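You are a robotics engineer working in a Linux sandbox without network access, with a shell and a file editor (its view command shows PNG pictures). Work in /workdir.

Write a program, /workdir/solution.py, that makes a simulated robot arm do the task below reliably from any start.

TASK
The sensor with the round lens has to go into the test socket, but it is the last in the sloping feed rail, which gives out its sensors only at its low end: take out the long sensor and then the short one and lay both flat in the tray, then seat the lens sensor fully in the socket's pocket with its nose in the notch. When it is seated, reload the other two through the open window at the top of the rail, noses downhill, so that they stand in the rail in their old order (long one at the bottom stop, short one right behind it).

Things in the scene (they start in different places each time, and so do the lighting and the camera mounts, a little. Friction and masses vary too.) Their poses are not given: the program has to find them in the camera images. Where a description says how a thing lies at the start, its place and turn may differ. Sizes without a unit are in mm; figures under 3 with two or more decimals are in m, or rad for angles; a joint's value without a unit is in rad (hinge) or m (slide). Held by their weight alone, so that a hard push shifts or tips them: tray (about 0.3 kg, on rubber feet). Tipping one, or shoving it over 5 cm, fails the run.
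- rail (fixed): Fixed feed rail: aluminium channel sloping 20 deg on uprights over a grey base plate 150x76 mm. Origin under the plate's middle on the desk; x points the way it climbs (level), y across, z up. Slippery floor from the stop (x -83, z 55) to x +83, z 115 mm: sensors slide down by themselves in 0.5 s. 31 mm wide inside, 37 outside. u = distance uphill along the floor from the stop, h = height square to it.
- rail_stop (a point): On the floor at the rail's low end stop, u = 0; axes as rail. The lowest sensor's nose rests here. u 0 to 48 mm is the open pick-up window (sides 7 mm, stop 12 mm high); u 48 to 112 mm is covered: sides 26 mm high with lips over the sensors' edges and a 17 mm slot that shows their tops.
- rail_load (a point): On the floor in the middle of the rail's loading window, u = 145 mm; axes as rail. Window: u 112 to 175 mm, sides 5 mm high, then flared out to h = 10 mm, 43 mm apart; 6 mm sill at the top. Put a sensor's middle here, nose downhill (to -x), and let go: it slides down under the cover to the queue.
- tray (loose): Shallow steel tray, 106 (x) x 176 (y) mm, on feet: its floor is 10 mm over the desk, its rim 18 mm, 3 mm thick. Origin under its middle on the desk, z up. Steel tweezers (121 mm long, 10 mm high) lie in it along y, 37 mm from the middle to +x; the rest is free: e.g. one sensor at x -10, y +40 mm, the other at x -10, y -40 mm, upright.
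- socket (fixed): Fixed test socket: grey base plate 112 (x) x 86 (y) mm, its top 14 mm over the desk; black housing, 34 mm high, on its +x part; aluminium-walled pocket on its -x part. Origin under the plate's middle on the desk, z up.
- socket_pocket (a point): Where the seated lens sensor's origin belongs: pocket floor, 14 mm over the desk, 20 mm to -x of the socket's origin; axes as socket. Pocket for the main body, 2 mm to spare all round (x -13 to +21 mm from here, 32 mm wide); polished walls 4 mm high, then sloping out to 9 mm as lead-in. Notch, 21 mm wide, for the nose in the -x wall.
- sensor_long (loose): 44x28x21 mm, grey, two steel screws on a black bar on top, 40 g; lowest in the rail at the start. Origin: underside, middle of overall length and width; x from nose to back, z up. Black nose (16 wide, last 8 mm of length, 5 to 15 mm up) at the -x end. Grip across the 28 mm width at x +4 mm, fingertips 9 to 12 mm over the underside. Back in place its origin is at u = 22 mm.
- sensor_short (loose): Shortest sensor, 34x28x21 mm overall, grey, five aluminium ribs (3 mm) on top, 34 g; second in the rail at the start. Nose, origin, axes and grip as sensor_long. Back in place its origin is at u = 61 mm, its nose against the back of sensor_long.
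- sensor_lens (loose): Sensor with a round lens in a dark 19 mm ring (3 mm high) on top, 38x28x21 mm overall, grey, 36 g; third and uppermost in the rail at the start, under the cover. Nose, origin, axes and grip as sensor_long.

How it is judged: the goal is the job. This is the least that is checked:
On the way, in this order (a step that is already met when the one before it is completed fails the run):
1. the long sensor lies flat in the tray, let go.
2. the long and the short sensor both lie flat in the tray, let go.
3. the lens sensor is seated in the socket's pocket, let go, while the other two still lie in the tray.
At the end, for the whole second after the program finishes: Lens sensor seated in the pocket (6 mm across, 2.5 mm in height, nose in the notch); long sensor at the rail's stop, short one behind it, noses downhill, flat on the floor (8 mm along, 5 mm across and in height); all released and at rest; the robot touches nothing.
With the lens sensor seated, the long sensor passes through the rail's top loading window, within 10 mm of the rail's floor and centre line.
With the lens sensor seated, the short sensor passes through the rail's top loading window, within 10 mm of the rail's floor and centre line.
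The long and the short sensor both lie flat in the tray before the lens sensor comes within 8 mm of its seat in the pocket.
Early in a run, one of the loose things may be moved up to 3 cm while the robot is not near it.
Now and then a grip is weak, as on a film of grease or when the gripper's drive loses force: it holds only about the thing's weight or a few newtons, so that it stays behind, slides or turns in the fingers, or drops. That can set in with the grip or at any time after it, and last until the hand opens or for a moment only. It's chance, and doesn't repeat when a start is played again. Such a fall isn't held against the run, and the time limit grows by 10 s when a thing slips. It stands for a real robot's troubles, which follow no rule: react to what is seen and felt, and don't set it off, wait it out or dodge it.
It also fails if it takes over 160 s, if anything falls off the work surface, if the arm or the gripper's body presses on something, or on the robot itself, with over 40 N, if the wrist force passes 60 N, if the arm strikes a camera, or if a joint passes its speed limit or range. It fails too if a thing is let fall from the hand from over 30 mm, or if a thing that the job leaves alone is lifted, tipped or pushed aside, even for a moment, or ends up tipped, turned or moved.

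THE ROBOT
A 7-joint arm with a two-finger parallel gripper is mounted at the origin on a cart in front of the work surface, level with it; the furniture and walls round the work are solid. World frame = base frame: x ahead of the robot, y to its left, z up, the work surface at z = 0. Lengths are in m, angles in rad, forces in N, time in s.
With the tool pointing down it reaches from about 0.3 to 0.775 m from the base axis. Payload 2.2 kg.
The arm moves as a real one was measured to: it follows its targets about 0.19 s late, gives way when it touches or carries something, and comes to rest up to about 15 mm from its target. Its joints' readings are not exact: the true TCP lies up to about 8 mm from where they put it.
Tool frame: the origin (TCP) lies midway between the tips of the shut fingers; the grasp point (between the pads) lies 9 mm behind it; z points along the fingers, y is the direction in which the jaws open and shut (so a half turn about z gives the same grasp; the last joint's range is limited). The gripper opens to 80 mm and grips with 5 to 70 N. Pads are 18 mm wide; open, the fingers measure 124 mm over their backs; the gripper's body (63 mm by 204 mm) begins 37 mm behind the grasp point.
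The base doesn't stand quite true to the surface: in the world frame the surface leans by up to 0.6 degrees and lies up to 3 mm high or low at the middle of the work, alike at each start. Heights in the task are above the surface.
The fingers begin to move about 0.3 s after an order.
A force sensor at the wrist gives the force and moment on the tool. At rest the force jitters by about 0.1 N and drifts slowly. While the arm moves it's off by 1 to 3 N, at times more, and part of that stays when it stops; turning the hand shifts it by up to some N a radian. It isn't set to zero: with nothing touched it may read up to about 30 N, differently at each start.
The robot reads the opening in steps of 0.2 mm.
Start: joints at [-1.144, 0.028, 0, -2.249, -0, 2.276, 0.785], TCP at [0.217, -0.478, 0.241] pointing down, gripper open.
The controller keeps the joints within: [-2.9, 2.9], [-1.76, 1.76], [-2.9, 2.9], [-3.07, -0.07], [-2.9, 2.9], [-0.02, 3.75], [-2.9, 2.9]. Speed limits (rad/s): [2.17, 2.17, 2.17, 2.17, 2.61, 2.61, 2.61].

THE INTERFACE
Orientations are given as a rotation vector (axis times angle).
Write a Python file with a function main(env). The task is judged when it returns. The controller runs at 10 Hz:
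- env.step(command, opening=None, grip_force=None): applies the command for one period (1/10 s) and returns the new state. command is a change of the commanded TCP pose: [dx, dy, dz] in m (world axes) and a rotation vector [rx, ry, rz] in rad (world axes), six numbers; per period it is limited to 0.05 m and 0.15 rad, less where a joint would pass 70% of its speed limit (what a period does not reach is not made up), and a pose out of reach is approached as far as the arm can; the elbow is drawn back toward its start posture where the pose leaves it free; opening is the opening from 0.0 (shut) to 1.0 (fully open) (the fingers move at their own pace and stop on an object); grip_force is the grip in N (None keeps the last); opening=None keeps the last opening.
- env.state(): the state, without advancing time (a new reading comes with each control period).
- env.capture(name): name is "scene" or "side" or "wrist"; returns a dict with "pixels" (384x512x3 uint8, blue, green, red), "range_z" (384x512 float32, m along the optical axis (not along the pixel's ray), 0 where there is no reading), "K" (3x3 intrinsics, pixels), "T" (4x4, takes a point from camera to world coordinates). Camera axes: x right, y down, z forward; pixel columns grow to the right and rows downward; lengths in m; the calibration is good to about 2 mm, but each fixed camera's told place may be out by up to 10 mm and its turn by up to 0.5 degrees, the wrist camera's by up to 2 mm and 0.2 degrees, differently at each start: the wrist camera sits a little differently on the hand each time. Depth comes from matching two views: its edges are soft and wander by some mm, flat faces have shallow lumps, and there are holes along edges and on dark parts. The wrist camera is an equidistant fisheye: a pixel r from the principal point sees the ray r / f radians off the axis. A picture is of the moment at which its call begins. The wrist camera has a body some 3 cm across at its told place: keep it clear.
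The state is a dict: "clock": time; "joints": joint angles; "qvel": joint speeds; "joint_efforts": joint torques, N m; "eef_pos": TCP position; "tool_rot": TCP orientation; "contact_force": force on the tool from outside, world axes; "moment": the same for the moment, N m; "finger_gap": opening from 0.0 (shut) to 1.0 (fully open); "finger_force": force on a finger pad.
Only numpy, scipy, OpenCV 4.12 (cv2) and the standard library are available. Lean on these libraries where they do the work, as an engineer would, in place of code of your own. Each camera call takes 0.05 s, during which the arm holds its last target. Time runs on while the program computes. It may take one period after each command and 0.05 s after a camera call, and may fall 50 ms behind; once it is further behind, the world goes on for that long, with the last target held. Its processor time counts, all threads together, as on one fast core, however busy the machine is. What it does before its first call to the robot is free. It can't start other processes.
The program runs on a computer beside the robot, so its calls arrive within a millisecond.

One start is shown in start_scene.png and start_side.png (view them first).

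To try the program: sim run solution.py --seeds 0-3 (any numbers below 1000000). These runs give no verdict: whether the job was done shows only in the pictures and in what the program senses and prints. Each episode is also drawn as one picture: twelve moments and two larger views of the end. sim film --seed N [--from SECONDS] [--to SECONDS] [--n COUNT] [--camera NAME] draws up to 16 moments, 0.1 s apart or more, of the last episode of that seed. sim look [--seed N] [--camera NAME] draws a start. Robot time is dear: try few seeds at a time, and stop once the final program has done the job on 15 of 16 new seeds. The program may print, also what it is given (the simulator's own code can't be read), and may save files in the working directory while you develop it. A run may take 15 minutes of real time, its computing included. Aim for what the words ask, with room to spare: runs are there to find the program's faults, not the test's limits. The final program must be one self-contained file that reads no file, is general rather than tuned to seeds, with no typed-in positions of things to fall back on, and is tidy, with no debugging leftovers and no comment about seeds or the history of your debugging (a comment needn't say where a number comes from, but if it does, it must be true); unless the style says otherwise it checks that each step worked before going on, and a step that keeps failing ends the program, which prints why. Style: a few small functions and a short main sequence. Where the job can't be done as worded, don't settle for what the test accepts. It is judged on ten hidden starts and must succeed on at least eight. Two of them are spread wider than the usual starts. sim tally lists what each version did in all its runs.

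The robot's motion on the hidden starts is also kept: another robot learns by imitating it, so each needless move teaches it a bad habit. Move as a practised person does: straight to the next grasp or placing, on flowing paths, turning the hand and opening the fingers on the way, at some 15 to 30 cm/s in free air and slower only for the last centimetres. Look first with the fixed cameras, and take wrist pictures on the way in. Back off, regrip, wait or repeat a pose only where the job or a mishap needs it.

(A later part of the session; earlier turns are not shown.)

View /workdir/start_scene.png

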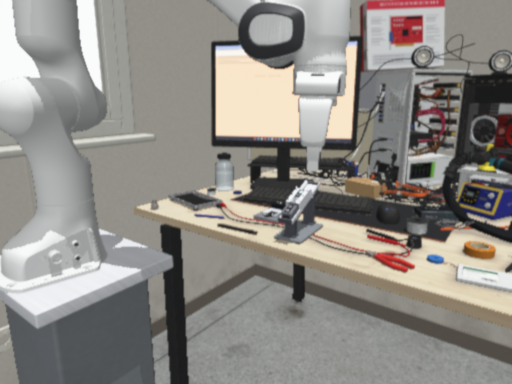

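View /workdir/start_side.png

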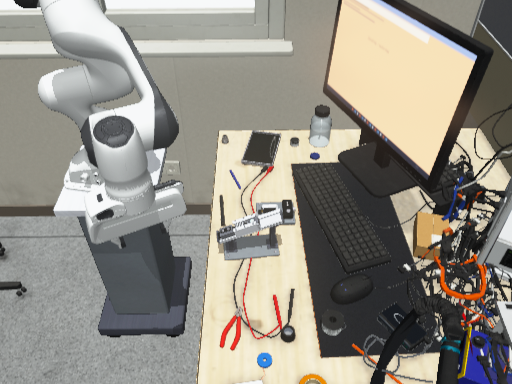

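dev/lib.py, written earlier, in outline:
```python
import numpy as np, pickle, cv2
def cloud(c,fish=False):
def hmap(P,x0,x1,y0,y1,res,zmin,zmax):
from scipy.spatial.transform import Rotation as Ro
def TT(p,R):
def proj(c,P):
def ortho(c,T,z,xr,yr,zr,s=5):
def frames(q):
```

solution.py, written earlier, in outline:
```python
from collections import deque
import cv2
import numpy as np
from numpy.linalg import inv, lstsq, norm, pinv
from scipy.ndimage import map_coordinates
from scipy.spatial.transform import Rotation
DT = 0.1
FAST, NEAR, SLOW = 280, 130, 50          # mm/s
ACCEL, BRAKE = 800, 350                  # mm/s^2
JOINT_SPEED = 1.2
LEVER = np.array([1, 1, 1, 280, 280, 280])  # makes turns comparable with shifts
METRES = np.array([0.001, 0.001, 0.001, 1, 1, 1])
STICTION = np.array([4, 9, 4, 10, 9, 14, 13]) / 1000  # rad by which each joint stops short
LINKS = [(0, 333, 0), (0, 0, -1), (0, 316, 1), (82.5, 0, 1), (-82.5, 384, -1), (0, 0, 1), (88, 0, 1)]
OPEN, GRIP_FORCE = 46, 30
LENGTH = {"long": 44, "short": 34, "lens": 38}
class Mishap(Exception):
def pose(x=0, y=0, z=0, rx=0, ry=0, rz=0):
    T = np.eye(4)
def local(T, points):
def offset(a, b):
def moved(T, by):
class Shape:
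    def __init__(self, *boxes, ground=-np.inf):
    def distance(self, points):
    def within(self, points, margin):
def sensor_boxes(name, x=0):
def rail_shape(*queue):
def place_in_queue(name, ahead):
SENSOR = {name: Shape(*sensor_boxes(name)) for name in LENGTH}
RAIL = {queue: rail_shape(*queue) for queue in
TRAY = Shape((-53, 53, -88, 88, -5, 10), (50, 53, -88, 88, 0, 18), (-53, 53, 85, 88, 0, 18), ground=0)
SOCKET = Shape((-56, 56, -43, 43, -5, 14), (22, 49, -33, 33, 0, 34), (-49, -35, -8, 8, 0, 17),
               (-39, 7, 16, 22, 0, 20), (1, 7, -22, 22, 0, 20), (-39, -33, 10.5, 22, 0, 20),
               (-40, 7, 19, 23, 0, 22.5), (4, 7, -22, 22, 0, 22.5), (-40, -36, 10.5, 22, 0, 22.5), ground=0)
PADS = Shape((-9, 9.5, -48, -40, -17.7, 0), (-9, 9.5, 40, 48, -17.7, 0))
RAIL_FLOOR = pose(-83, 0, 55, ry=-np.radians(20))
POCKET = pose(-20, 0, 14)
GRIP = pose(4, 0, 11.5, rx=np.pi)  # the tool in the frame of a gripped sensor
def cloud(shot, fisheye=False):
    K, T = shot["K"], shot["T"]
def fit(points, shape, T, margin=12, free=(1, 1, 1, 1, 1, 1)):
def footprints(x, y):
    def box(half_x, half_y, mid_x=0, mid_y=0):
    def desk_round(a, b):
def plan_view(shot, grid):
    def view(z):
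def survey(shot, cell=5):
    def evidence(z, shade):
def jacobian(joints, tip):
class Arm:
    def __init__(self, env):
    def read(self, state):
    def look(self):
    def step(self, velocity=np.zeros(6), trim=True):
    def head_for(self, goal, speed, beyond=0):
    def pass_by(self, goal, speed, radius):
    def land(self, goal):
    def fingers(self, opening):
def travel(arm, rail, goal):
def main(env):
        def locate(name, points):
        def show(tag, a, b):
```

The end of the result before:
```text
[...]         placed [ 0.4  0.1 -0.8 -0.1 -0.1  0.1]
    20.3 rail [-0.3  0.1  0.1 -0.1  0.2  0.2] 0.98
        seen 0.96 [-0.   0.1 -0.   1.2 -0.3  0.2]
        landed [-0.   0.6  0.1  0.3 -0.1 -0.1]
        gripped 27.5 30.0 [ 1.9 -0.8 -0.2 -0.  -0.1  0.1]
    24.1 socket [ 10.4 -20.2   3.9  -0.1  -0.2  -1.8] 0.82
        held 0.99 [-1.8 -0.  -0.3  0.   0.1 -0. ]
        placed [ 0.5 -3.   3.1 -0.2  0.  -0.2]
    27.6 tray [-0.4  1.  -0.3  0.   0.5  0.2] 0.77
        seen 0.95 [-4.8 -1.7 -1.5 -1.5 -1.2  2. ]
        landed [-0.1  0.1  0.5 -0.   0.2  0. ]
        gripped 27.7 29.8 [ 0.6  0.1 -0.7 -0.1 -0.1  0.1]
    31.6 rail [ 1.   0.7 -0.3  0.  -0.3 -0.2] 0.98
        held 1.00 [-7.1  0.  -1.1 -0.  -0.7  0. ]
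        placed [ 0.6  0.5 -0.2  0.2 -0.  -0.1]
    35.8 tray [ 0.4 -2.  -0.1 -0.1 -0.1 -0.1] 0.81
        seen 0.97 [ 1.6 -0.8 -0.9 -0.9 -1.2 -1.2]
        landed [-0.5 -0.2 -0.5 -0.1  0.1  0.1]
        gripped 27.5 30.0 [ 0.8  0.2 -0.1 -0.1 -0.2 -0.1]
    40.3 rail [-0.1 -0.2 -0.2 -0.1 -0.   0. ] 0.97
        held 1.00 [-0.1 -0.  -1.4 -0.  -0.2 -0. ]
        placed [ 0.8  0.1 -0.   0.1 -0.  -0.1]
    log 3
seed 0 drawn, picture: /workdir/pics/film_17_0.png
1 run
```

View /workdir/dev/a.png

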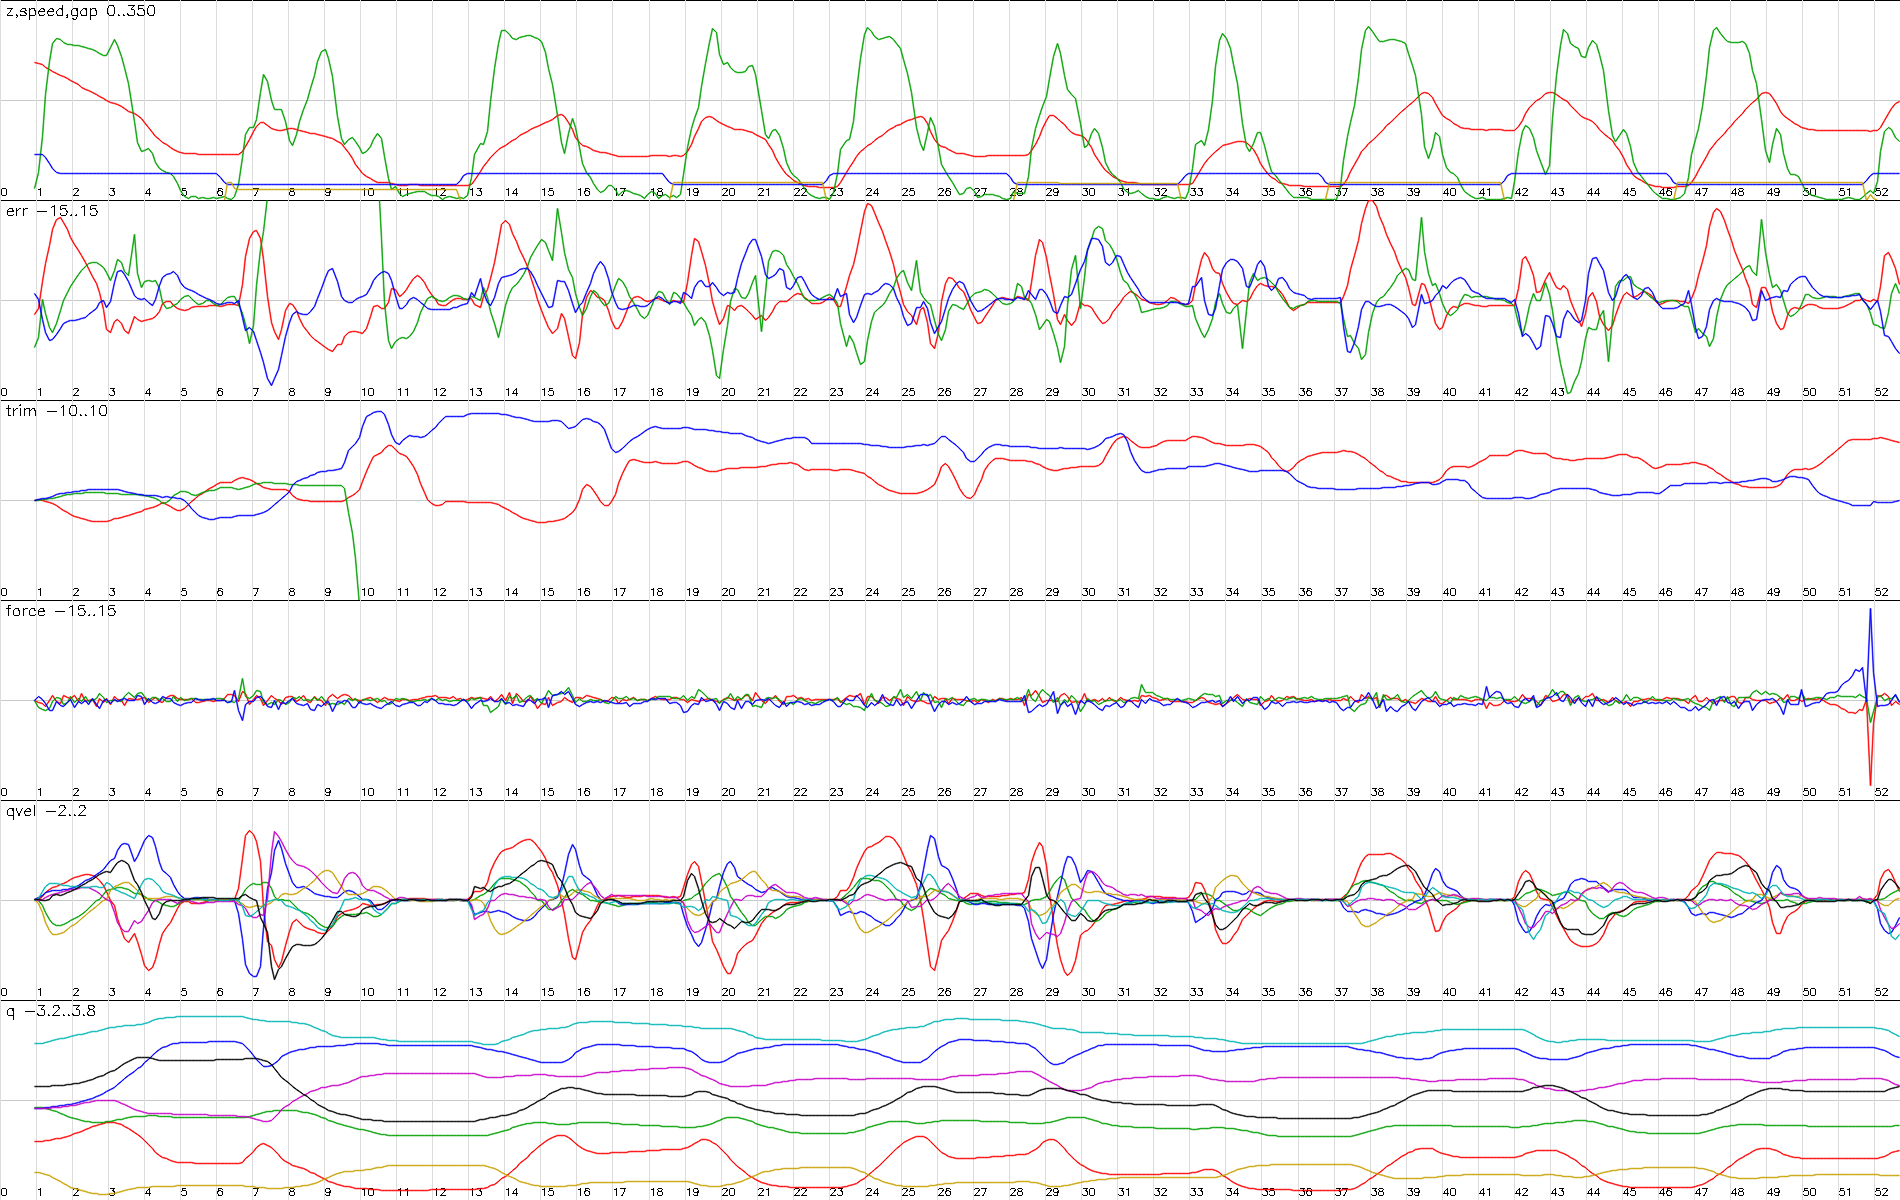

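```bash
cd /workdir; cat > dev/id3.py <<'E'
from lib import *
q0=np.array([-1.144,0.028,0,-2.249,0,2.276,0.785])
A=[];b=[];X=[]
for f in ('fly','r0','r1','r2','r3'):
    log,_=pickle.load(open(f'dev/{f}.pkl','rb'))
    q=np.array([l[2]['joints'] for l in log]);p=np.array([l[2]['eef_pos'] for l in log])
    a=[];y=[];x=[];n0=np.ones(7)
    for k in range(1,len(q)):
        m=(q[k]+q[k-1])/2;n=np.linalg.svd(jac(m,(p[k]+p[k-1])/2))[2][-1];n*=np.sign(n@n0);n0=n
        a.append(n*(q0-m));y.append(n@(q[k]-q[k-1]));x.append(n*(q[k]-q[k-1]))
    sm=lambda v:np.array([np.mean(v[i:i+6],0) for i in range(0,len(v)-6,3)])
    a,y,x=sm(a),sm(y),sm(x)
    c=np.linalg.lstsq(a,y,rcond=None)[0];print(f,c,y.std(),(y-a@c).std())
    c=np.linalg.lstsq(a[:,2:3],y,rcond=None)[0];print('   only3',c,(y-a[:,2:3]@c).std())
    A.append(a);b.append(y);X.append(x)
A=np.vstack(A);b=np.concatenate(b);X=np.vstack(X)
im=np.full((700,1000,3),255,np.uint8);im[350]=0;im[:,500]=0
for a,y in zip(A,b): cv2.circle(im,(int(500+a[2]*400),int(350-y*5000)),2,(255,0,0),-1)
cv2.imwrite('dev/a.png',im)
E
python3 dev/id3.py
```

View /workdir/dev/a.png

```text
fly [ 0.0004 -0.2434  0.0634  0.019   0.1514  0.3719 -0.0055] 0.0041319435270111985 0.0017884376065325472
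   only3 [0.0653] 0.0033354782050788226
r0 [-0.0013 -0.1043  0.051  -0.4658 -0.0227 -0.0309  0.0414] 0.009308041254900814 0.00498459248524315
   only3 [0.0452] 0.008205828817750968
r1 [-0.0043 -0.0091  0.0466  0.0289  0.0602  0.1049  0.0054] 0.008908889374281446 0.004010438241870752
   only3 [0.0217] 0.008672070615525851
r2 [0.0137 0.0217 0.0488 0.1836 0.0729 0.0678 0.0045] 0.018747483899999057 0.009334184623012099
   only3 [0.0092] 0.01696776389880153
r3 [-0.0051 -0.0793  0.0369 -0.0972  0.0464  0.0545  0.0051] 0.010564698417417733 0.004907032361632775
   only3 [-0.0018] 0.010564816269788528
```

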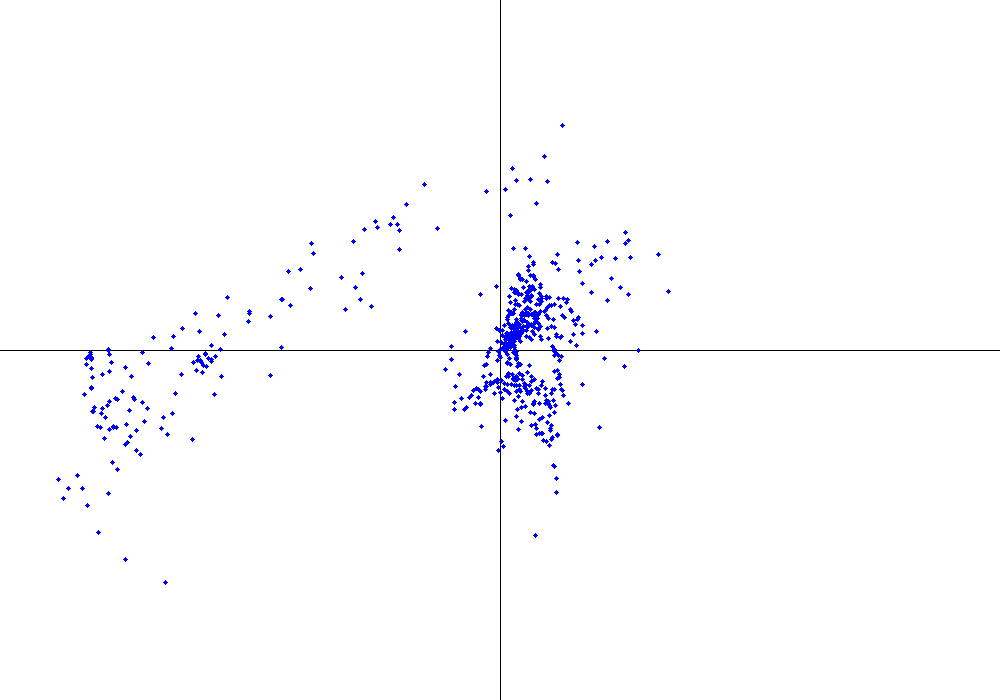

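```bash
cd /workdir; cat > dev/armsim.py <<'E'
from lib import *
TOOL=TT([0,0,0.2192],Ro.from_euler('z',-np.pi/4))
q0=np.array([-1.144,0.028,0,-2.249,0,2.276,0.785])
LO=np.array([-2.9,-1.76,-2.9,-3.07,-2.9,-.02,-2.9]);HI=np.array([2.9,1.76,2.9,-.07,2.9,3.75,2.9]);VM=np.array([2.17]*4+[2.61]*3)*0.07
def frames(q):
    T=np.eye(4);out=[]
    for (a,d,al),t in zip(DH,q):
        c,s,ca,sa=np.cos(t),np.sin(t),1-abs(al),al
        T=T@np.array([[c,-s,0,a],[s*ca,c*ca,-sa,-d*sa],[s*sa,c*sa,ca,d*ca],[0,0,0,1]]);out.append(T)
    return np.array(out)
def fkj(q):
    F=frames(q);T=F[-1]@TOOL;return T,np.c_[np.cross(F[:,:3,2],T[:3,3]-F[:,:3,3]),F[:,:3,2]].T
def ik(q,c,k=0.05):
    T,J=fkj(q);cp=T[:3,3]+c[:3];cR=Ro.from_rotvec(c[3:]).as_matrix()@T[:3,:3]
    qc=q+k*(np.eye(7)-np.linalg.pinv(J)@J)@((q0-q)*[0,1,1,1,1,1,0])
    for it in range(3):
        T,J=fkj(qc);qc=np.clip(qc+np.linalg.pinv(J)@np.r_[cp-T[:3,3],Ro.from_matrix(cR@T[:3,:3].T).as_rotvec()],LO,HI)
    return q+(qc-q)/max(1,(abs(qc-q)/VM).max())
MASS=[4.97,.65,3.23,3.59,1.23,1.67,1.7];COM=np.array([[0,0,-.05],[0,-.03,0],[.03,.04,-.07],[-.05,.1,.03],[-.01,.04,-.04],[.06,-.01,-.01],[0,0,.12]]);INR=[.01,.02,.03,.03,.02,.004,.006]
def inertia(q):
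    F=frames(q);M=np.zeros((7,7))
    for i in range(7):
        c=F[i,:3,:3]@COM[i]+F[i,:3,3];m=(np.arange(7)<=i)[:,None];Jv=np.cross(F[:,:3,2],c-F[:,:3,3])*m;Jw=F[:,:3,2]*m
        M+=MASS[i]*Jv@Jv.T+INR[i]*Jw@Jw.T
    return M
def load(f):
    log,_=pickle.load(open(f'dev/{f}.pkl','rb'));qc=q0;Q=[]
    for l in log: qc=ik(qc,l[0]);Q.append(qc)
    g=lambda k:np.array([l[2][k] for l in log])
    return g('clock'),np.array(Q),g('joints'),g('qvel'),g('joint_efforts')
if __name__=='__main__':
    D=[load(f) for f in ('r0','r1','r2','r3')]
    for t,Q,q,qd,_ in D: print((Q[:-2]-q[2:]).std(0))
    ims=[]
    for j in range(7):
      row=[]
      for t,Q,q,qd,_ in D:
        acc=np.gradient(qd,t,axis=0);Ma=np.array([inertia(a)@b for a,b in zip(q,acc)])
        k=np.arange(3,len(t)-1);k=k[(abs(qd[k,j])>0.015)&(t[k+1]-t[k-3]<0.41)]
        A=np.c_[Q[k,j]-Q[k-1,j],Q[k-2,j]-Q[k-1,j],qd[k,j],np.sign(qd[k,j]),Ma[k,j],acc[k,j],k*0+1];y=Q[k-1,j]-q[k,j]
        c=np.linalg.lstsq(A,y,rcond=None)[0];print(j,c,(y-A@c).std().round(4))
        im=np.full((170,470,3),255,np.uint8);im[85]=0;im[:,235]=0;im[0]=100
        for a,b in zip(qd[k,j],y-A@c+A[:,3]*c[3]+c[6]): cv2.circle(im,(int(235+a*400),int(85-b*3000)),1,(255,0,0),-1)
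        row.append(im)
      ims.append(np.hstack(row))
    cv2.imwrite('dev/a.png',np.vstack(ims))
E
python3 dev/armsim.py
```

View /workdir/dev/a.png

```text
[0.0237 0.0245 0.0271 0.0218 0.018  0.017  0.0174]
[0.0253 0.0226 0.0264 0.0194 0.0236 0.019  0.0217]
[0.7287 0.4745 0.7237 0.0426 0.7197 0.16   0.5539]
[0.0257 0.0228 0.0275 0.0193 0.0189 0.0178 0.0175]
0 [-0.3019 -0.9216  0.0726  0.0042  0.0146 -0.0062 -0.0096] 0.0195
0 [ 0.2254 -0.574   0.0665  0.0028  0.0101  0.001  -0.0208] 0.019
0 [-3.5558 -0.0346  0.2597 -0.0587  0.1691  0.0487  1.4048] 0.6986
0 [ 0.2279 -0.8735  0.0494  0.005   0.0067  0.0008 -0.0106] 0.0182
1 [-0.2365 -0.2761  0.14    0.015   0.0056  0.0053 -0.0066] 0.006
1 [-0.2384 -0.3672  0.1313  0.0159  0.0013  0.0087 -0.0067] 0.0053
1 [-9.2293 -7.7024  0.494  -0.2001  0.5054 -0.1223  0.6917] 0.3801
1 [-0.2283 -0.4156  0.1255  0.0162  0.0001  0.009  -0.0075] 0.0053
2 [-1.8889 -1.377   0.0681  0.0079 -0.0142  0.0247  0.0111] 0.0255
2 [-1.509   0.0612  0.2502 -0.0025 -0.0183  0.037   0.0175] 0.0236
2 [-1.2625 -4.0381 -0.0144  0.2451 -0.1331  0.0929 -1.5702] 0.6998
2 [-0.7851  0.8351  0.2802  0.0032 -0.0227  0.0386  0.0093] 0.0246
3 [-0.5134 -0.3423  0.1587  0.0154 -0.0096  0.0134 -0.0006] 0.0065
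3 [-0.4912 -0.1075  0.1714  0.0146 -0.008   0.0145 -0.0014] 0.0081
3 [-0.6122 -0.902   0.1235  0.0212 -0.0184  0.0002 -0.038 ] 0.0311
3 [-0.6612 -0.2112  0.1765  0.015  -0.009   0.016  -0.0016] 0.0074
4 [ 0.0876 -0.3754  0.0424  0.0131 -0.0393 -0.0036  0.0008] 0.0114
4 [ 0.4522 -0.9849 -0.0589  0.0115 -0.0007 -0.0153 -0.0093] 0.0143
4 [-6.7303 -4.2868  1.039  -0.4901  0.4827  0.162  -1.0942] 0.7084
4 [ 0.5259 -0.9031 -0.0568  0.0083 -0.0385 -0.012  -0.0047] 0.0152
5 [-0.2046 -0.1424  0.0994  0.0193 -0.0385  0.0015 -0.0003] 0.0062
5 [-0.2233 -0.0019  0.1042  0.0233 -0.0388  0.0036 -0.0023] 0.0048
5 [-5.0234 -4.3091  0.1443  0.0188  0.4434  0.0916  0.1177] 0.1557
5 [-0.2554 -0.0272  0.1059  0.0222 -0.0426  0.0041 -0.0018] 0.0048
6 [ 0.0274 -0.4592  0.0409  0.0182 -0.8387 -0.0024 -0.0007] 0.0093
6 [ 0.1138 -0.4935  0.0314  0.0163 -2.1225 -0.0043  0.007 ] 0.0124
6 [ -8.6934  -8.1611   0.8471  -0.4147 -70.7872   0.0969   0.7619] 0.4999
6 [ 0.0086 -0.7431  0.0165  0.0127 -0.8797 -0.0033  0.0028] 0.0126
```

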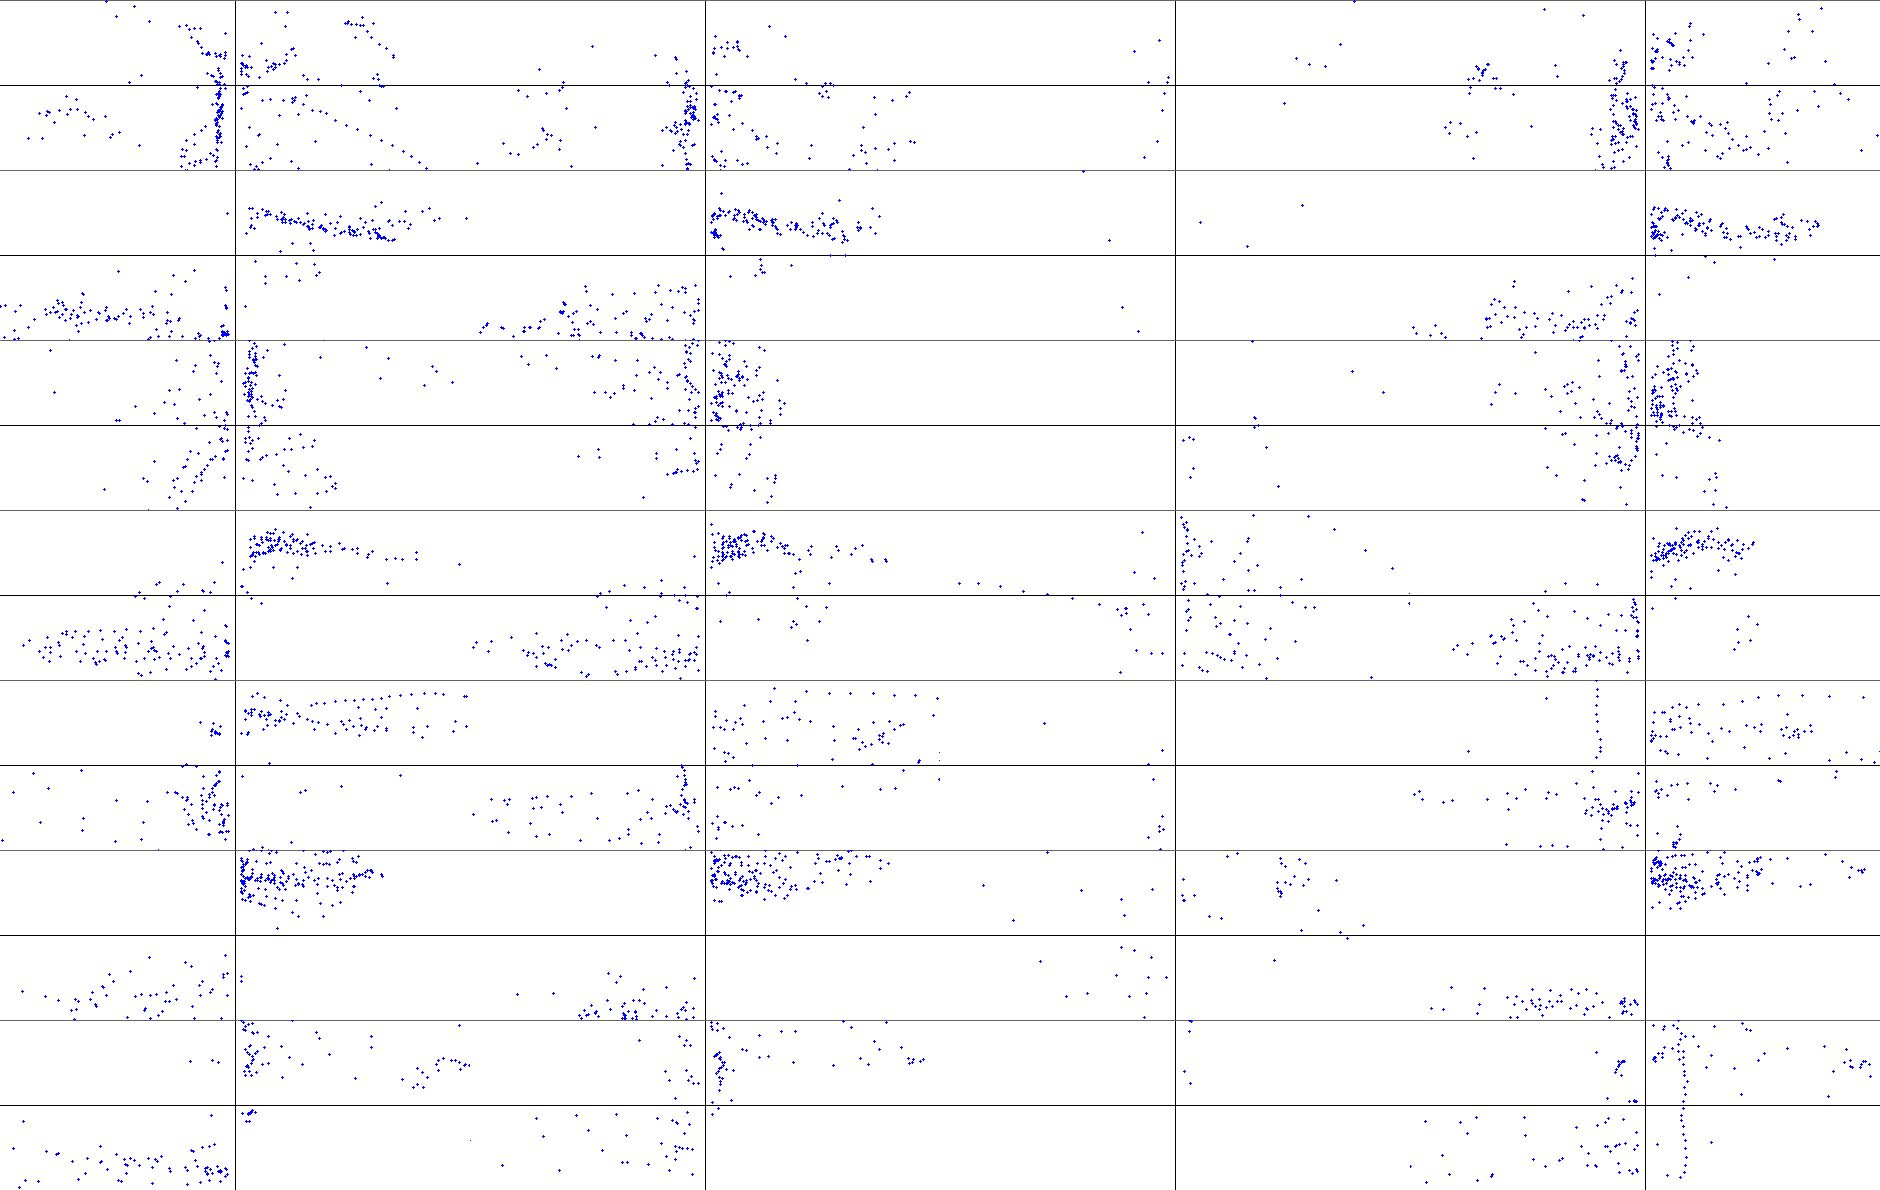

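```bash
cd /workdir; cat > dev/id4.py <<'E'
from armsim import *
from scipy.optimize import least_squares
W=np.array([1,1,1,.2,.2,.2])*1000
rows=[]
for f in ('r1','r3'):
    t,Q,q,qd,tau=load(f);acc=np.gradient(qd,t,axis=0)
    TQ=[fkj(x)[0] for x in Q]
    for k in range(3,len(t)-1):
        if t[k+1]-t[k-3]>0.41 or (abs(qd[k])<0.008).any(): continue
        T,J=fkj(q[k]);e=[np.r_[U[:3,3]-T[:3,3],Ro.from_matrix(U[:3,:3]@T[:3,:3].T).as_rotvec()] for U in TQ[k-2:k+1]]
        rows.append((e,J,qd[k],acc[k],inertia(q[k])@acc[k],tau[k]))
E,J,qd,acc,Ma,tau=[np.array(x) for x in zip(*rows)];print(len(E))
def res(p,mode):
    f,b,c,h,kx,dx,m,ld=p[:7],p[7:14],p[14:21],p[21:23],p[23:25],p[25:27],p[27:29],p[29:36]
    Kq=np.array([40,30,50,25,35,25,10.])
    K=np.diag(Kq)+np.einsum('nij,i,nik->njk',J,np.repeat(kx*[400,15],3)*(mode&1),J)
    Dx=np.einsum('nij,i,nik,nk->nj',J,np.repeat(dx*[37,2],3)*(mode&1),J,qd)
    tq=(f+(mode>>1)*ld*abs(tau))*np.sign(qd)+b*qd+c+Dx+m[0]*Ma+m[1]*acc
    e=E[:,1]+h[0]*(E[:,2]-E[:,1])+h[1]*(E[:,0]-E[:,1])*0
    return ((e-(J@np.linalg.solve(K,tq[...,None]))[...,0])*W).ravel()
for mode in range(4):
    r=least_squares(res,np.r_[np.ones(7)*.5,np.ones(7)*3,np.zeros(7),0,0,1,1,1,1,1,.1,np.zeros(7)],args=(mode,),loss='soft_l1',max_nfev=60)
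    print(mode,r.fun.reshape(-1,6).std(0));print(r.x[:21].reshape(3,7),r.x[21:])
E
python3 dev/id4.py
```

```text
213
0 [4.1458 2.4553 3.9    1.3176 1.7841 0.8938]
[[ 0.1636  0.2545  0.2189  0.2862  0.8738  0.2259  0.2548]
 [ 2.78    4.238   4.0083  3.2843  2.9287  3.4527  0.927 ]
 [-0.1685 -0.1257  0.1629  0.0075 -0.2188  0.0062  0.0504]] [ 0.0983  0.1753  0.6761  0.7107  2.5875 -1.2333  0.0762  0.0317  0.1874 -0.3896  0.164   0.3071 -0.2111  0.054   0.514 ]
1 [1.0572 1.0577 1.1253 0.7061 0.5173 0.5092]
[[ 0.4244  0.6187  0.6094  0.5794  0.8676  0.7108  0.2734]
 [ 4.7159  5.318   4.5189  5.2839  2.8545  2.0706  0.9705]
 [-0.1663 -0.4508  0.0091  0.065  -0.0769  0.0234  0.0302]] [  0.1313   1.7687   0.3766   0.354    0.1977   0.3264   0.461    0.0615   9.9547   1.5696  -0.6079   4.8715 -17.4477  -0.0238  -0.0816]
2 [3.8388 2.0957 3.7434 1.2025 1.6058 0.9648]
[[ 0.0303  0.9542  0.1807  0.762   0.9411  1.8482  0.2455]
 [ 2.9072  4.4269  4.1771  3.5689  2.971   3.4891  0.9254]
 [-0.2604 -0.1568  0.3078 -0.0016 -0.253   0.5172  0.0635]] [ 0.0936  4.0127 -2.1329 -3.1869  0.9063 -1.9772  0.056   0.0319  0.0903 -0.0252  0.006  -0.0328 -0.1058 -0.6617  0.0287]
3 [1.0711 1.0676 1.0508 0.711  0.5086 0.4559]
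[[ 0.5109  0.7172  0.6228  0.6547  1.0164  0.4902  0.5449]
 [ 4.7968  5.3469  4.6064  5.3207  2.9744  2.1042  0.9887]
 [-0.0844 -0.4523 -0.1067  0.0615  0.0082 -0.0361  0.0094]] [ 0.1428 27.8274  0.3725  0.3698  0.1964  0.3525  0.4974  0.0787 -0.101  -0.003  -0.0199 -0.0048 -0.2263  0.0866 -0.8426]
```

```bash
cd /workdir; cat > dev/sweep.py <<'E'
import sys;sys.path.insert(0,'/workdir')
from armsim import *
from solution import pose,offset,moved,RAIL_FLOOR,LEVER,METRES
from multiprocessing import Pool
def layout(seed):
    r=np.random.default_rng(seed)
    while True:
        y=r.uniform(-470,170,3)
        if np.diff(np.sort(y)).min()>170: break
    return [pose(r.uniform(420,540),v,0,rz=r.uniform(-.4,.4)) for v in y]
def run(a):
    seed,lean,hover,arc,vert=a
    rail,sock,tray=layout(seed);rail=rail@RAIL_FLOOR
    G=pose(4,0,12,ry=np.radians(lean))@pose(rx=np.pi);q=q0;Q=[];T=fkj(q)[0];T[:3,3]*=1000
    def go(goal,v,bulge=False):
        nonlocal q,T
        w=offset(goal,T);n=int(np.linalg.norm(w*LEVER)/v*10)+2;T0=T
        for i in range(1,n+1):
            U=moved(T0,w*i/n)
            if bulge:
                r=np.interp(i/n,[0,1],[np.hypot(*T0[:2,3]),np.hypot(*goal[:2,3])]);U[:2,3]*=r/np.hypot(*U[:2,3])
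            C=fkj(q)[0];C[:3,3]*=1000
            q=ik(q,offset(U,C)*METRES);Q.append(q)
        T=goal
    P=rail@pose(20);L=rail@pose(145);A=tray@pose(-12,40,10);B=tray@pose(-12,-40,10);S=sock@pose(-20,0,14)
    for X in (P,A,P,B,P,S,A,L,B,L):
        H=pose(z=hover)@X@G if vert else X@pose(z=hover)@G
        go(H,250,arc);go(X@G,80)
        for i in range(4): go(X@G,80)
        go(H,120)
    Q=np.array(Q);return abs(Q[:,2]).max(),abs(Q[:,4]).max(),Q[:,3].min(),(abs(np.diff(Q,axis=0))/VM).max(),Q[:,5].max(),abs(np.diff(Q,axis=0)).sum()
if __name__=='__main__':
  with Pool(4) as p:
    for cfg in [(0,75,0,0),(0,60,1,0),(0,60,1,1),(6,60,1,1),(10,75,0,0),(10,60,1,0),(10,60,0,1),(10,60,1,1),(14,60,0,1),(14,60,1,1),(20,60,0,1),(20,60,1,1)]:
        R=np.array(p.map(run,[(s,*cfg) for s in range(100)]))
        print(cfg,'flips',(R[:,0]>1.3).sum(),'q3 p90/max',np.percentile(R[:,0],[90,100]).round(2),'q5',np.percentile(R[:,1],[90,100]).round(2),'q4',R[:,2].min().round(2),'clip',(R[:,3]>0.99).sum(),'q6',R[:,4].max().round(2),R[:,5].mean().round())
E
OMP_NUM_THREADS=1 python3 dev/sweep.py
```

```text
(0, 75, 0, 0) flips 27 q3 p90/max [2.43 2.74] q5 [1.91 2.25] q4 -3.07 clip 56 q6 3.51 59.0
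(0, 60, 1, 0) flips 14 q3 p90/max [2.17 2.64] q5 [1.95 2.41] q4 -3.07 clip 59 q6 3.52 52.0
(0, 60, 1, 1) flips 11 q3 p90/max [2.06 2.72] q5 [1.94 2.39] q4 -3.02 clip 51 q6 3.51 50.0
(6, 60, 1, 1) flips 1 q3 p90/max [0.59 2.44] q5 [1.24 1.48] q4 -2.99 clip 9 q6 3.26 40.0
(10, 75, 0, 0) flips 0 q3 p90/max [0.62 0.82] q5 [0.79 0.99] q4 -3.07 clip 3 q6 3.16 42.0
(10, 60, 1, 0) flips 0 q3 p90/max [0.58 0.72] q5 [0.76 0.99] q4 -3.02 clip 4 q6 3.16 38.0
(10, 60, 0, 1) flips 0 q3 p90/max [0.61 0.84] q5 [0.77 0.96] q4 -3.03 clip 1 q6 3.16 38.0
(10, 60, 1, 1) flips 0 q3 p90/max [0.55 0.68] q5 [0.75 0.96] q4 -2.96 clip 1 q6 3.16 36.0
(14, 60, 0, 1) flips 0 q3 p90/max [0.55 0.72] q5 [0.45 0.6 ] q4 -3.0 clip 1 q6 3.05 36.0
(14, 60, 1, 1) flips 0 q3 p90/max [0.53 0.64] q5 [0.43 0.57] q4 -2.92 clip 0 q6 3.05 34.0
(20, 60, 0, 1) flips 0 q3 p90/max [0.51 0.62] q5 [0.3  0.38] q4 -2.96 clip 2 q6 2.89 34.0
(20, 60, 1, 1) flips 0 q3 p90/max [0.52 0.6 ] q5 [0.3  0.38] q4 -2.85 clip 2 q6 2.89 32.0
```

```bash
cd /workdir; cat > dev/fake.py <<'E'
from armsim import *
KQ=np.array([40,30,50,25,35,25,10.]);KX=np.repeat([707,5.7],3);DX=np.repeat([13,.4],3)
F=np.array([.42,.62,.61,.58,.87,.71,.27]);B=np.array([4.7,5.3,4.5,5.3,2.85,2.07,.97]);C=np.array([-.1,-.45,0,.06,-.05,0,0])
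class Fake:
    def __init__(s,seed=0,var=0.15,m=1,arm=0.1,delay=0.037):
        s.r=np.random.default_rng(seed);s.q=q0.copy();s.v=np.zeros(7);s.Q=[q0,q0];s.t=0;s.F=F*(1+var*s.r.standard_normal(7));s.m,s.arm,s.delay=m,arm,delay;s.log=[]
    def state(s):
        T,_=fkj(s.q);return dict(clock=s.t,joints=s.q.copy(),qvel=s.v+s.r.standard_normal(7)*.0015,eef_pos=T[:3,3],tool_rot=Ro.from_matrix(T[:3,:3]).as_rotvec(),contact_force=np.zeros(3),finger_gap=.5,finger_force=0)
    def run(s,qc,n=10):
        a,b=s.Q[-2:];s.Q.append(qc);_,J=fkj(s.q);M=inertia(s.q)*s.m+s.arm*np.eye(7);K=np.diag(KQ)+J.T*KX@J;D=np.diag(B)+J.T*DX@J;dt=.01;A=M+dt*D
        for i in range(n):
            u=((i+1)*dt-s.delay)*10;Q=b+(qc-b)*u if u>0 else b+(b-a)*u
            rhs=M@s.v+dt*(K@(Q-s.q)-C);v=np.linalg.solve(A,rhs)
            for it in range(6): v=np.linalg.solve(A+np.diag(dt*s.F/np.maximum(abs(v),1e-3)),rhs)
            s.v=v;s.q=s.q+v*dt;s.t+=dt
    def step(s,c,o=None,g=None): s.run(ik(s.Q[-1],np.array(c)));return s.state()
if __name__=='__main__':
  for f in ('r0','r3'):
    log,_=pickle.load(open(f'dev/{f}.pkl','rb'))
    for kw in (dict(m=1),dict(m=.4,arm=.4),dict(m=1,arm=.4),dict(m=.7,arm=.3),dict(m=.7,arm=.3,delay=.045),dict(m=.7,arm=.3,delay=.055)):
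        e=Fake(var=0,**kw);E=[]
        for k,l in enumerate(log):
            if k and l[2]['clock']-log[k-1][2]['clock']>.12: e.run(e.Q[-1],5)
            E.append(e.step(l[0])['eef_pos']-l[2]['eef_pos'])
        print(f,kw,np.std(E,0)*1000,np.mean(E,0)*1000)
  log,_=pickle.load(open('dev/r2.pkl','rb'));print([(round(l[2]['finger_force'],1),round(l[2]['finger_gap']*80,1)) for l in log[50:75]])
E
OMP_NUM_THREADS=1 python3 dev/fake.py
```

```text
r0 {'m': 1} [ 5.3712 14.8119  9.3844] [1.4839 1.2423 1.1049]
r0 {'m': 0.4, 'arm': 0.4} [ 5.3822 14.7992  9.3314] [1.6052 1.2226 1.1266]
r0 {'m': 1, 'arm': 0.4} [ 5.5921 14.7957  9.3403] [1.3596 1.2283 1.1344]
r0 {'m': 0.7, 'arm': 0.3} [ 5.4245 14.8044  9.3473] [1.5238 1.2402 1.1216]
r0 {'m': 0.7, 'arm': 0.3, 'delay': 0.045} [ 5.2032 13.8477  8.8288] [1.4717 1.1781 1.1345]
r0 {'m': 0.7, 'arm': 0.3, 'delay': 0.055} [ 4.931  12.6543  8.1842] [1.4076 1.1005 1.1517]
r3 {'m': 1} [ 5.4572 15.003   8.808 ] [ 1.4709 -0.0572  1.2224]
r3 {'m': 0.4, 'arm': 0.4} [ 5.4372 14.9302  8.7424] [ 1.6269 -0.1154  1.1841]
r3 {'m': 1, 'arm': 0.4} [ 5.6123 14.9669  8.7301] [ 1.3741 -0.0547  1.2461]
r3 {'m': 0.7, 'arm': 0.3} [ 5.4792 14.9588  8.7616] [ 1.5247 -0.0865  1.2114]
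r3 {'m': 0.7, 'arm': 0.3, 'delay': 0.045} [ 5.2436 13.9982  8.2916] [ 1.4745 -0.1117  1.2255]
r3 {'m': 0.7, 'arm': 0.3, 'delay': 0.055} [ 4.9537 12.8     7.7067] [ 1.4121 -0.1435  1.2441]
[(0.0, 46.1), (0.0, 39.8), (0.0, 30.4), (30.0, 27.5), (30.0, 27.5), (20.3, 27.7), (17.9, 27.7), (17.9, 27.7), (17.9, 27.7), (17.9, 27.7), (17.9, 27.7), (17.9, 27.7), (17.9, 27.7), (17.9, 27.7), (17.9, 27.7), (17.9, 27.7), (17.9, 27.7), (17.9, 27.7), (17.9, 27.7), (17.9, 27.7), (17.9, 27.7), (17.9, 27.7), (17.9, 27.7), (17.9, 27.7), (17.9, 27.7)]
```

```bash
cd /workdir; sed -i 's/delay=0.037/delay=0.087/; s/delay=.045/delay=.08/; s/delay=.055/delay=.095/' dev/fake.py; OMP_NUM_THREADS=1 python3 dev/fake.py | head -12
```

```text
r0 {'m': 1} [4.0662 8.8732 6.2223] [1.1741 0.8506 1.2034]
r0 {'m': 0.4, 'arm': 0.4} [4.0756 8.8996 6.1462] [1.2875 0.8337 1.2172]
r0 {'m': 1, 'arm': 0.4} [4.3455 8.8776 6.2223] [1.0596 0.8371 1.2325]
r0 {'m': 0.7, 'arm': 0.3} [4.1246 8.8829 6.1767] [1.2133 0.8519 1.2178]
r0 {'m': 0.7, 'arm': 0.3, 'delay': 0.08} [4.2912 9.6988 6.6058] [1.2533 0.9062 1.2016]
r0 {'m': 0.7, 'arm': 0.3, 'delay': 0.095} [3.9458 7.961  5.6967] [1.167  0.7897 1.2367]
r3 {'m': 1} [4.0483 9.0389 5.9332] [ 1.1686 -0.2151  1.3279]
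r3 {'m': 0.4, 'arm': 0.4} [4.0569 9.0137 5.8626] [ 1.315  -0.2678  1.2839]
r3 {'m': 1, 'arm': 0.4} [4.2872 9.0229 5.9167] [ 1.0745 -0.216   1.3463]
r3 {'m': 0.7, 'arm': 0.3} [4.0937 9.0176 5.8868] [ 1.2188 -0.2425  1.3147]
r3 {'m': 0.7, 'arm': 0.3, 'delay': 0.08} [4.2709 9.8349 6.276 ] [ 1.2594 -0.2213  1.2981]
r3 {'m': 0.7, 'arm': 0.3, 'delay': 0.095} [3.904  8.0943 5.4535] [ 1.1719 -0.266   1.3345]
```

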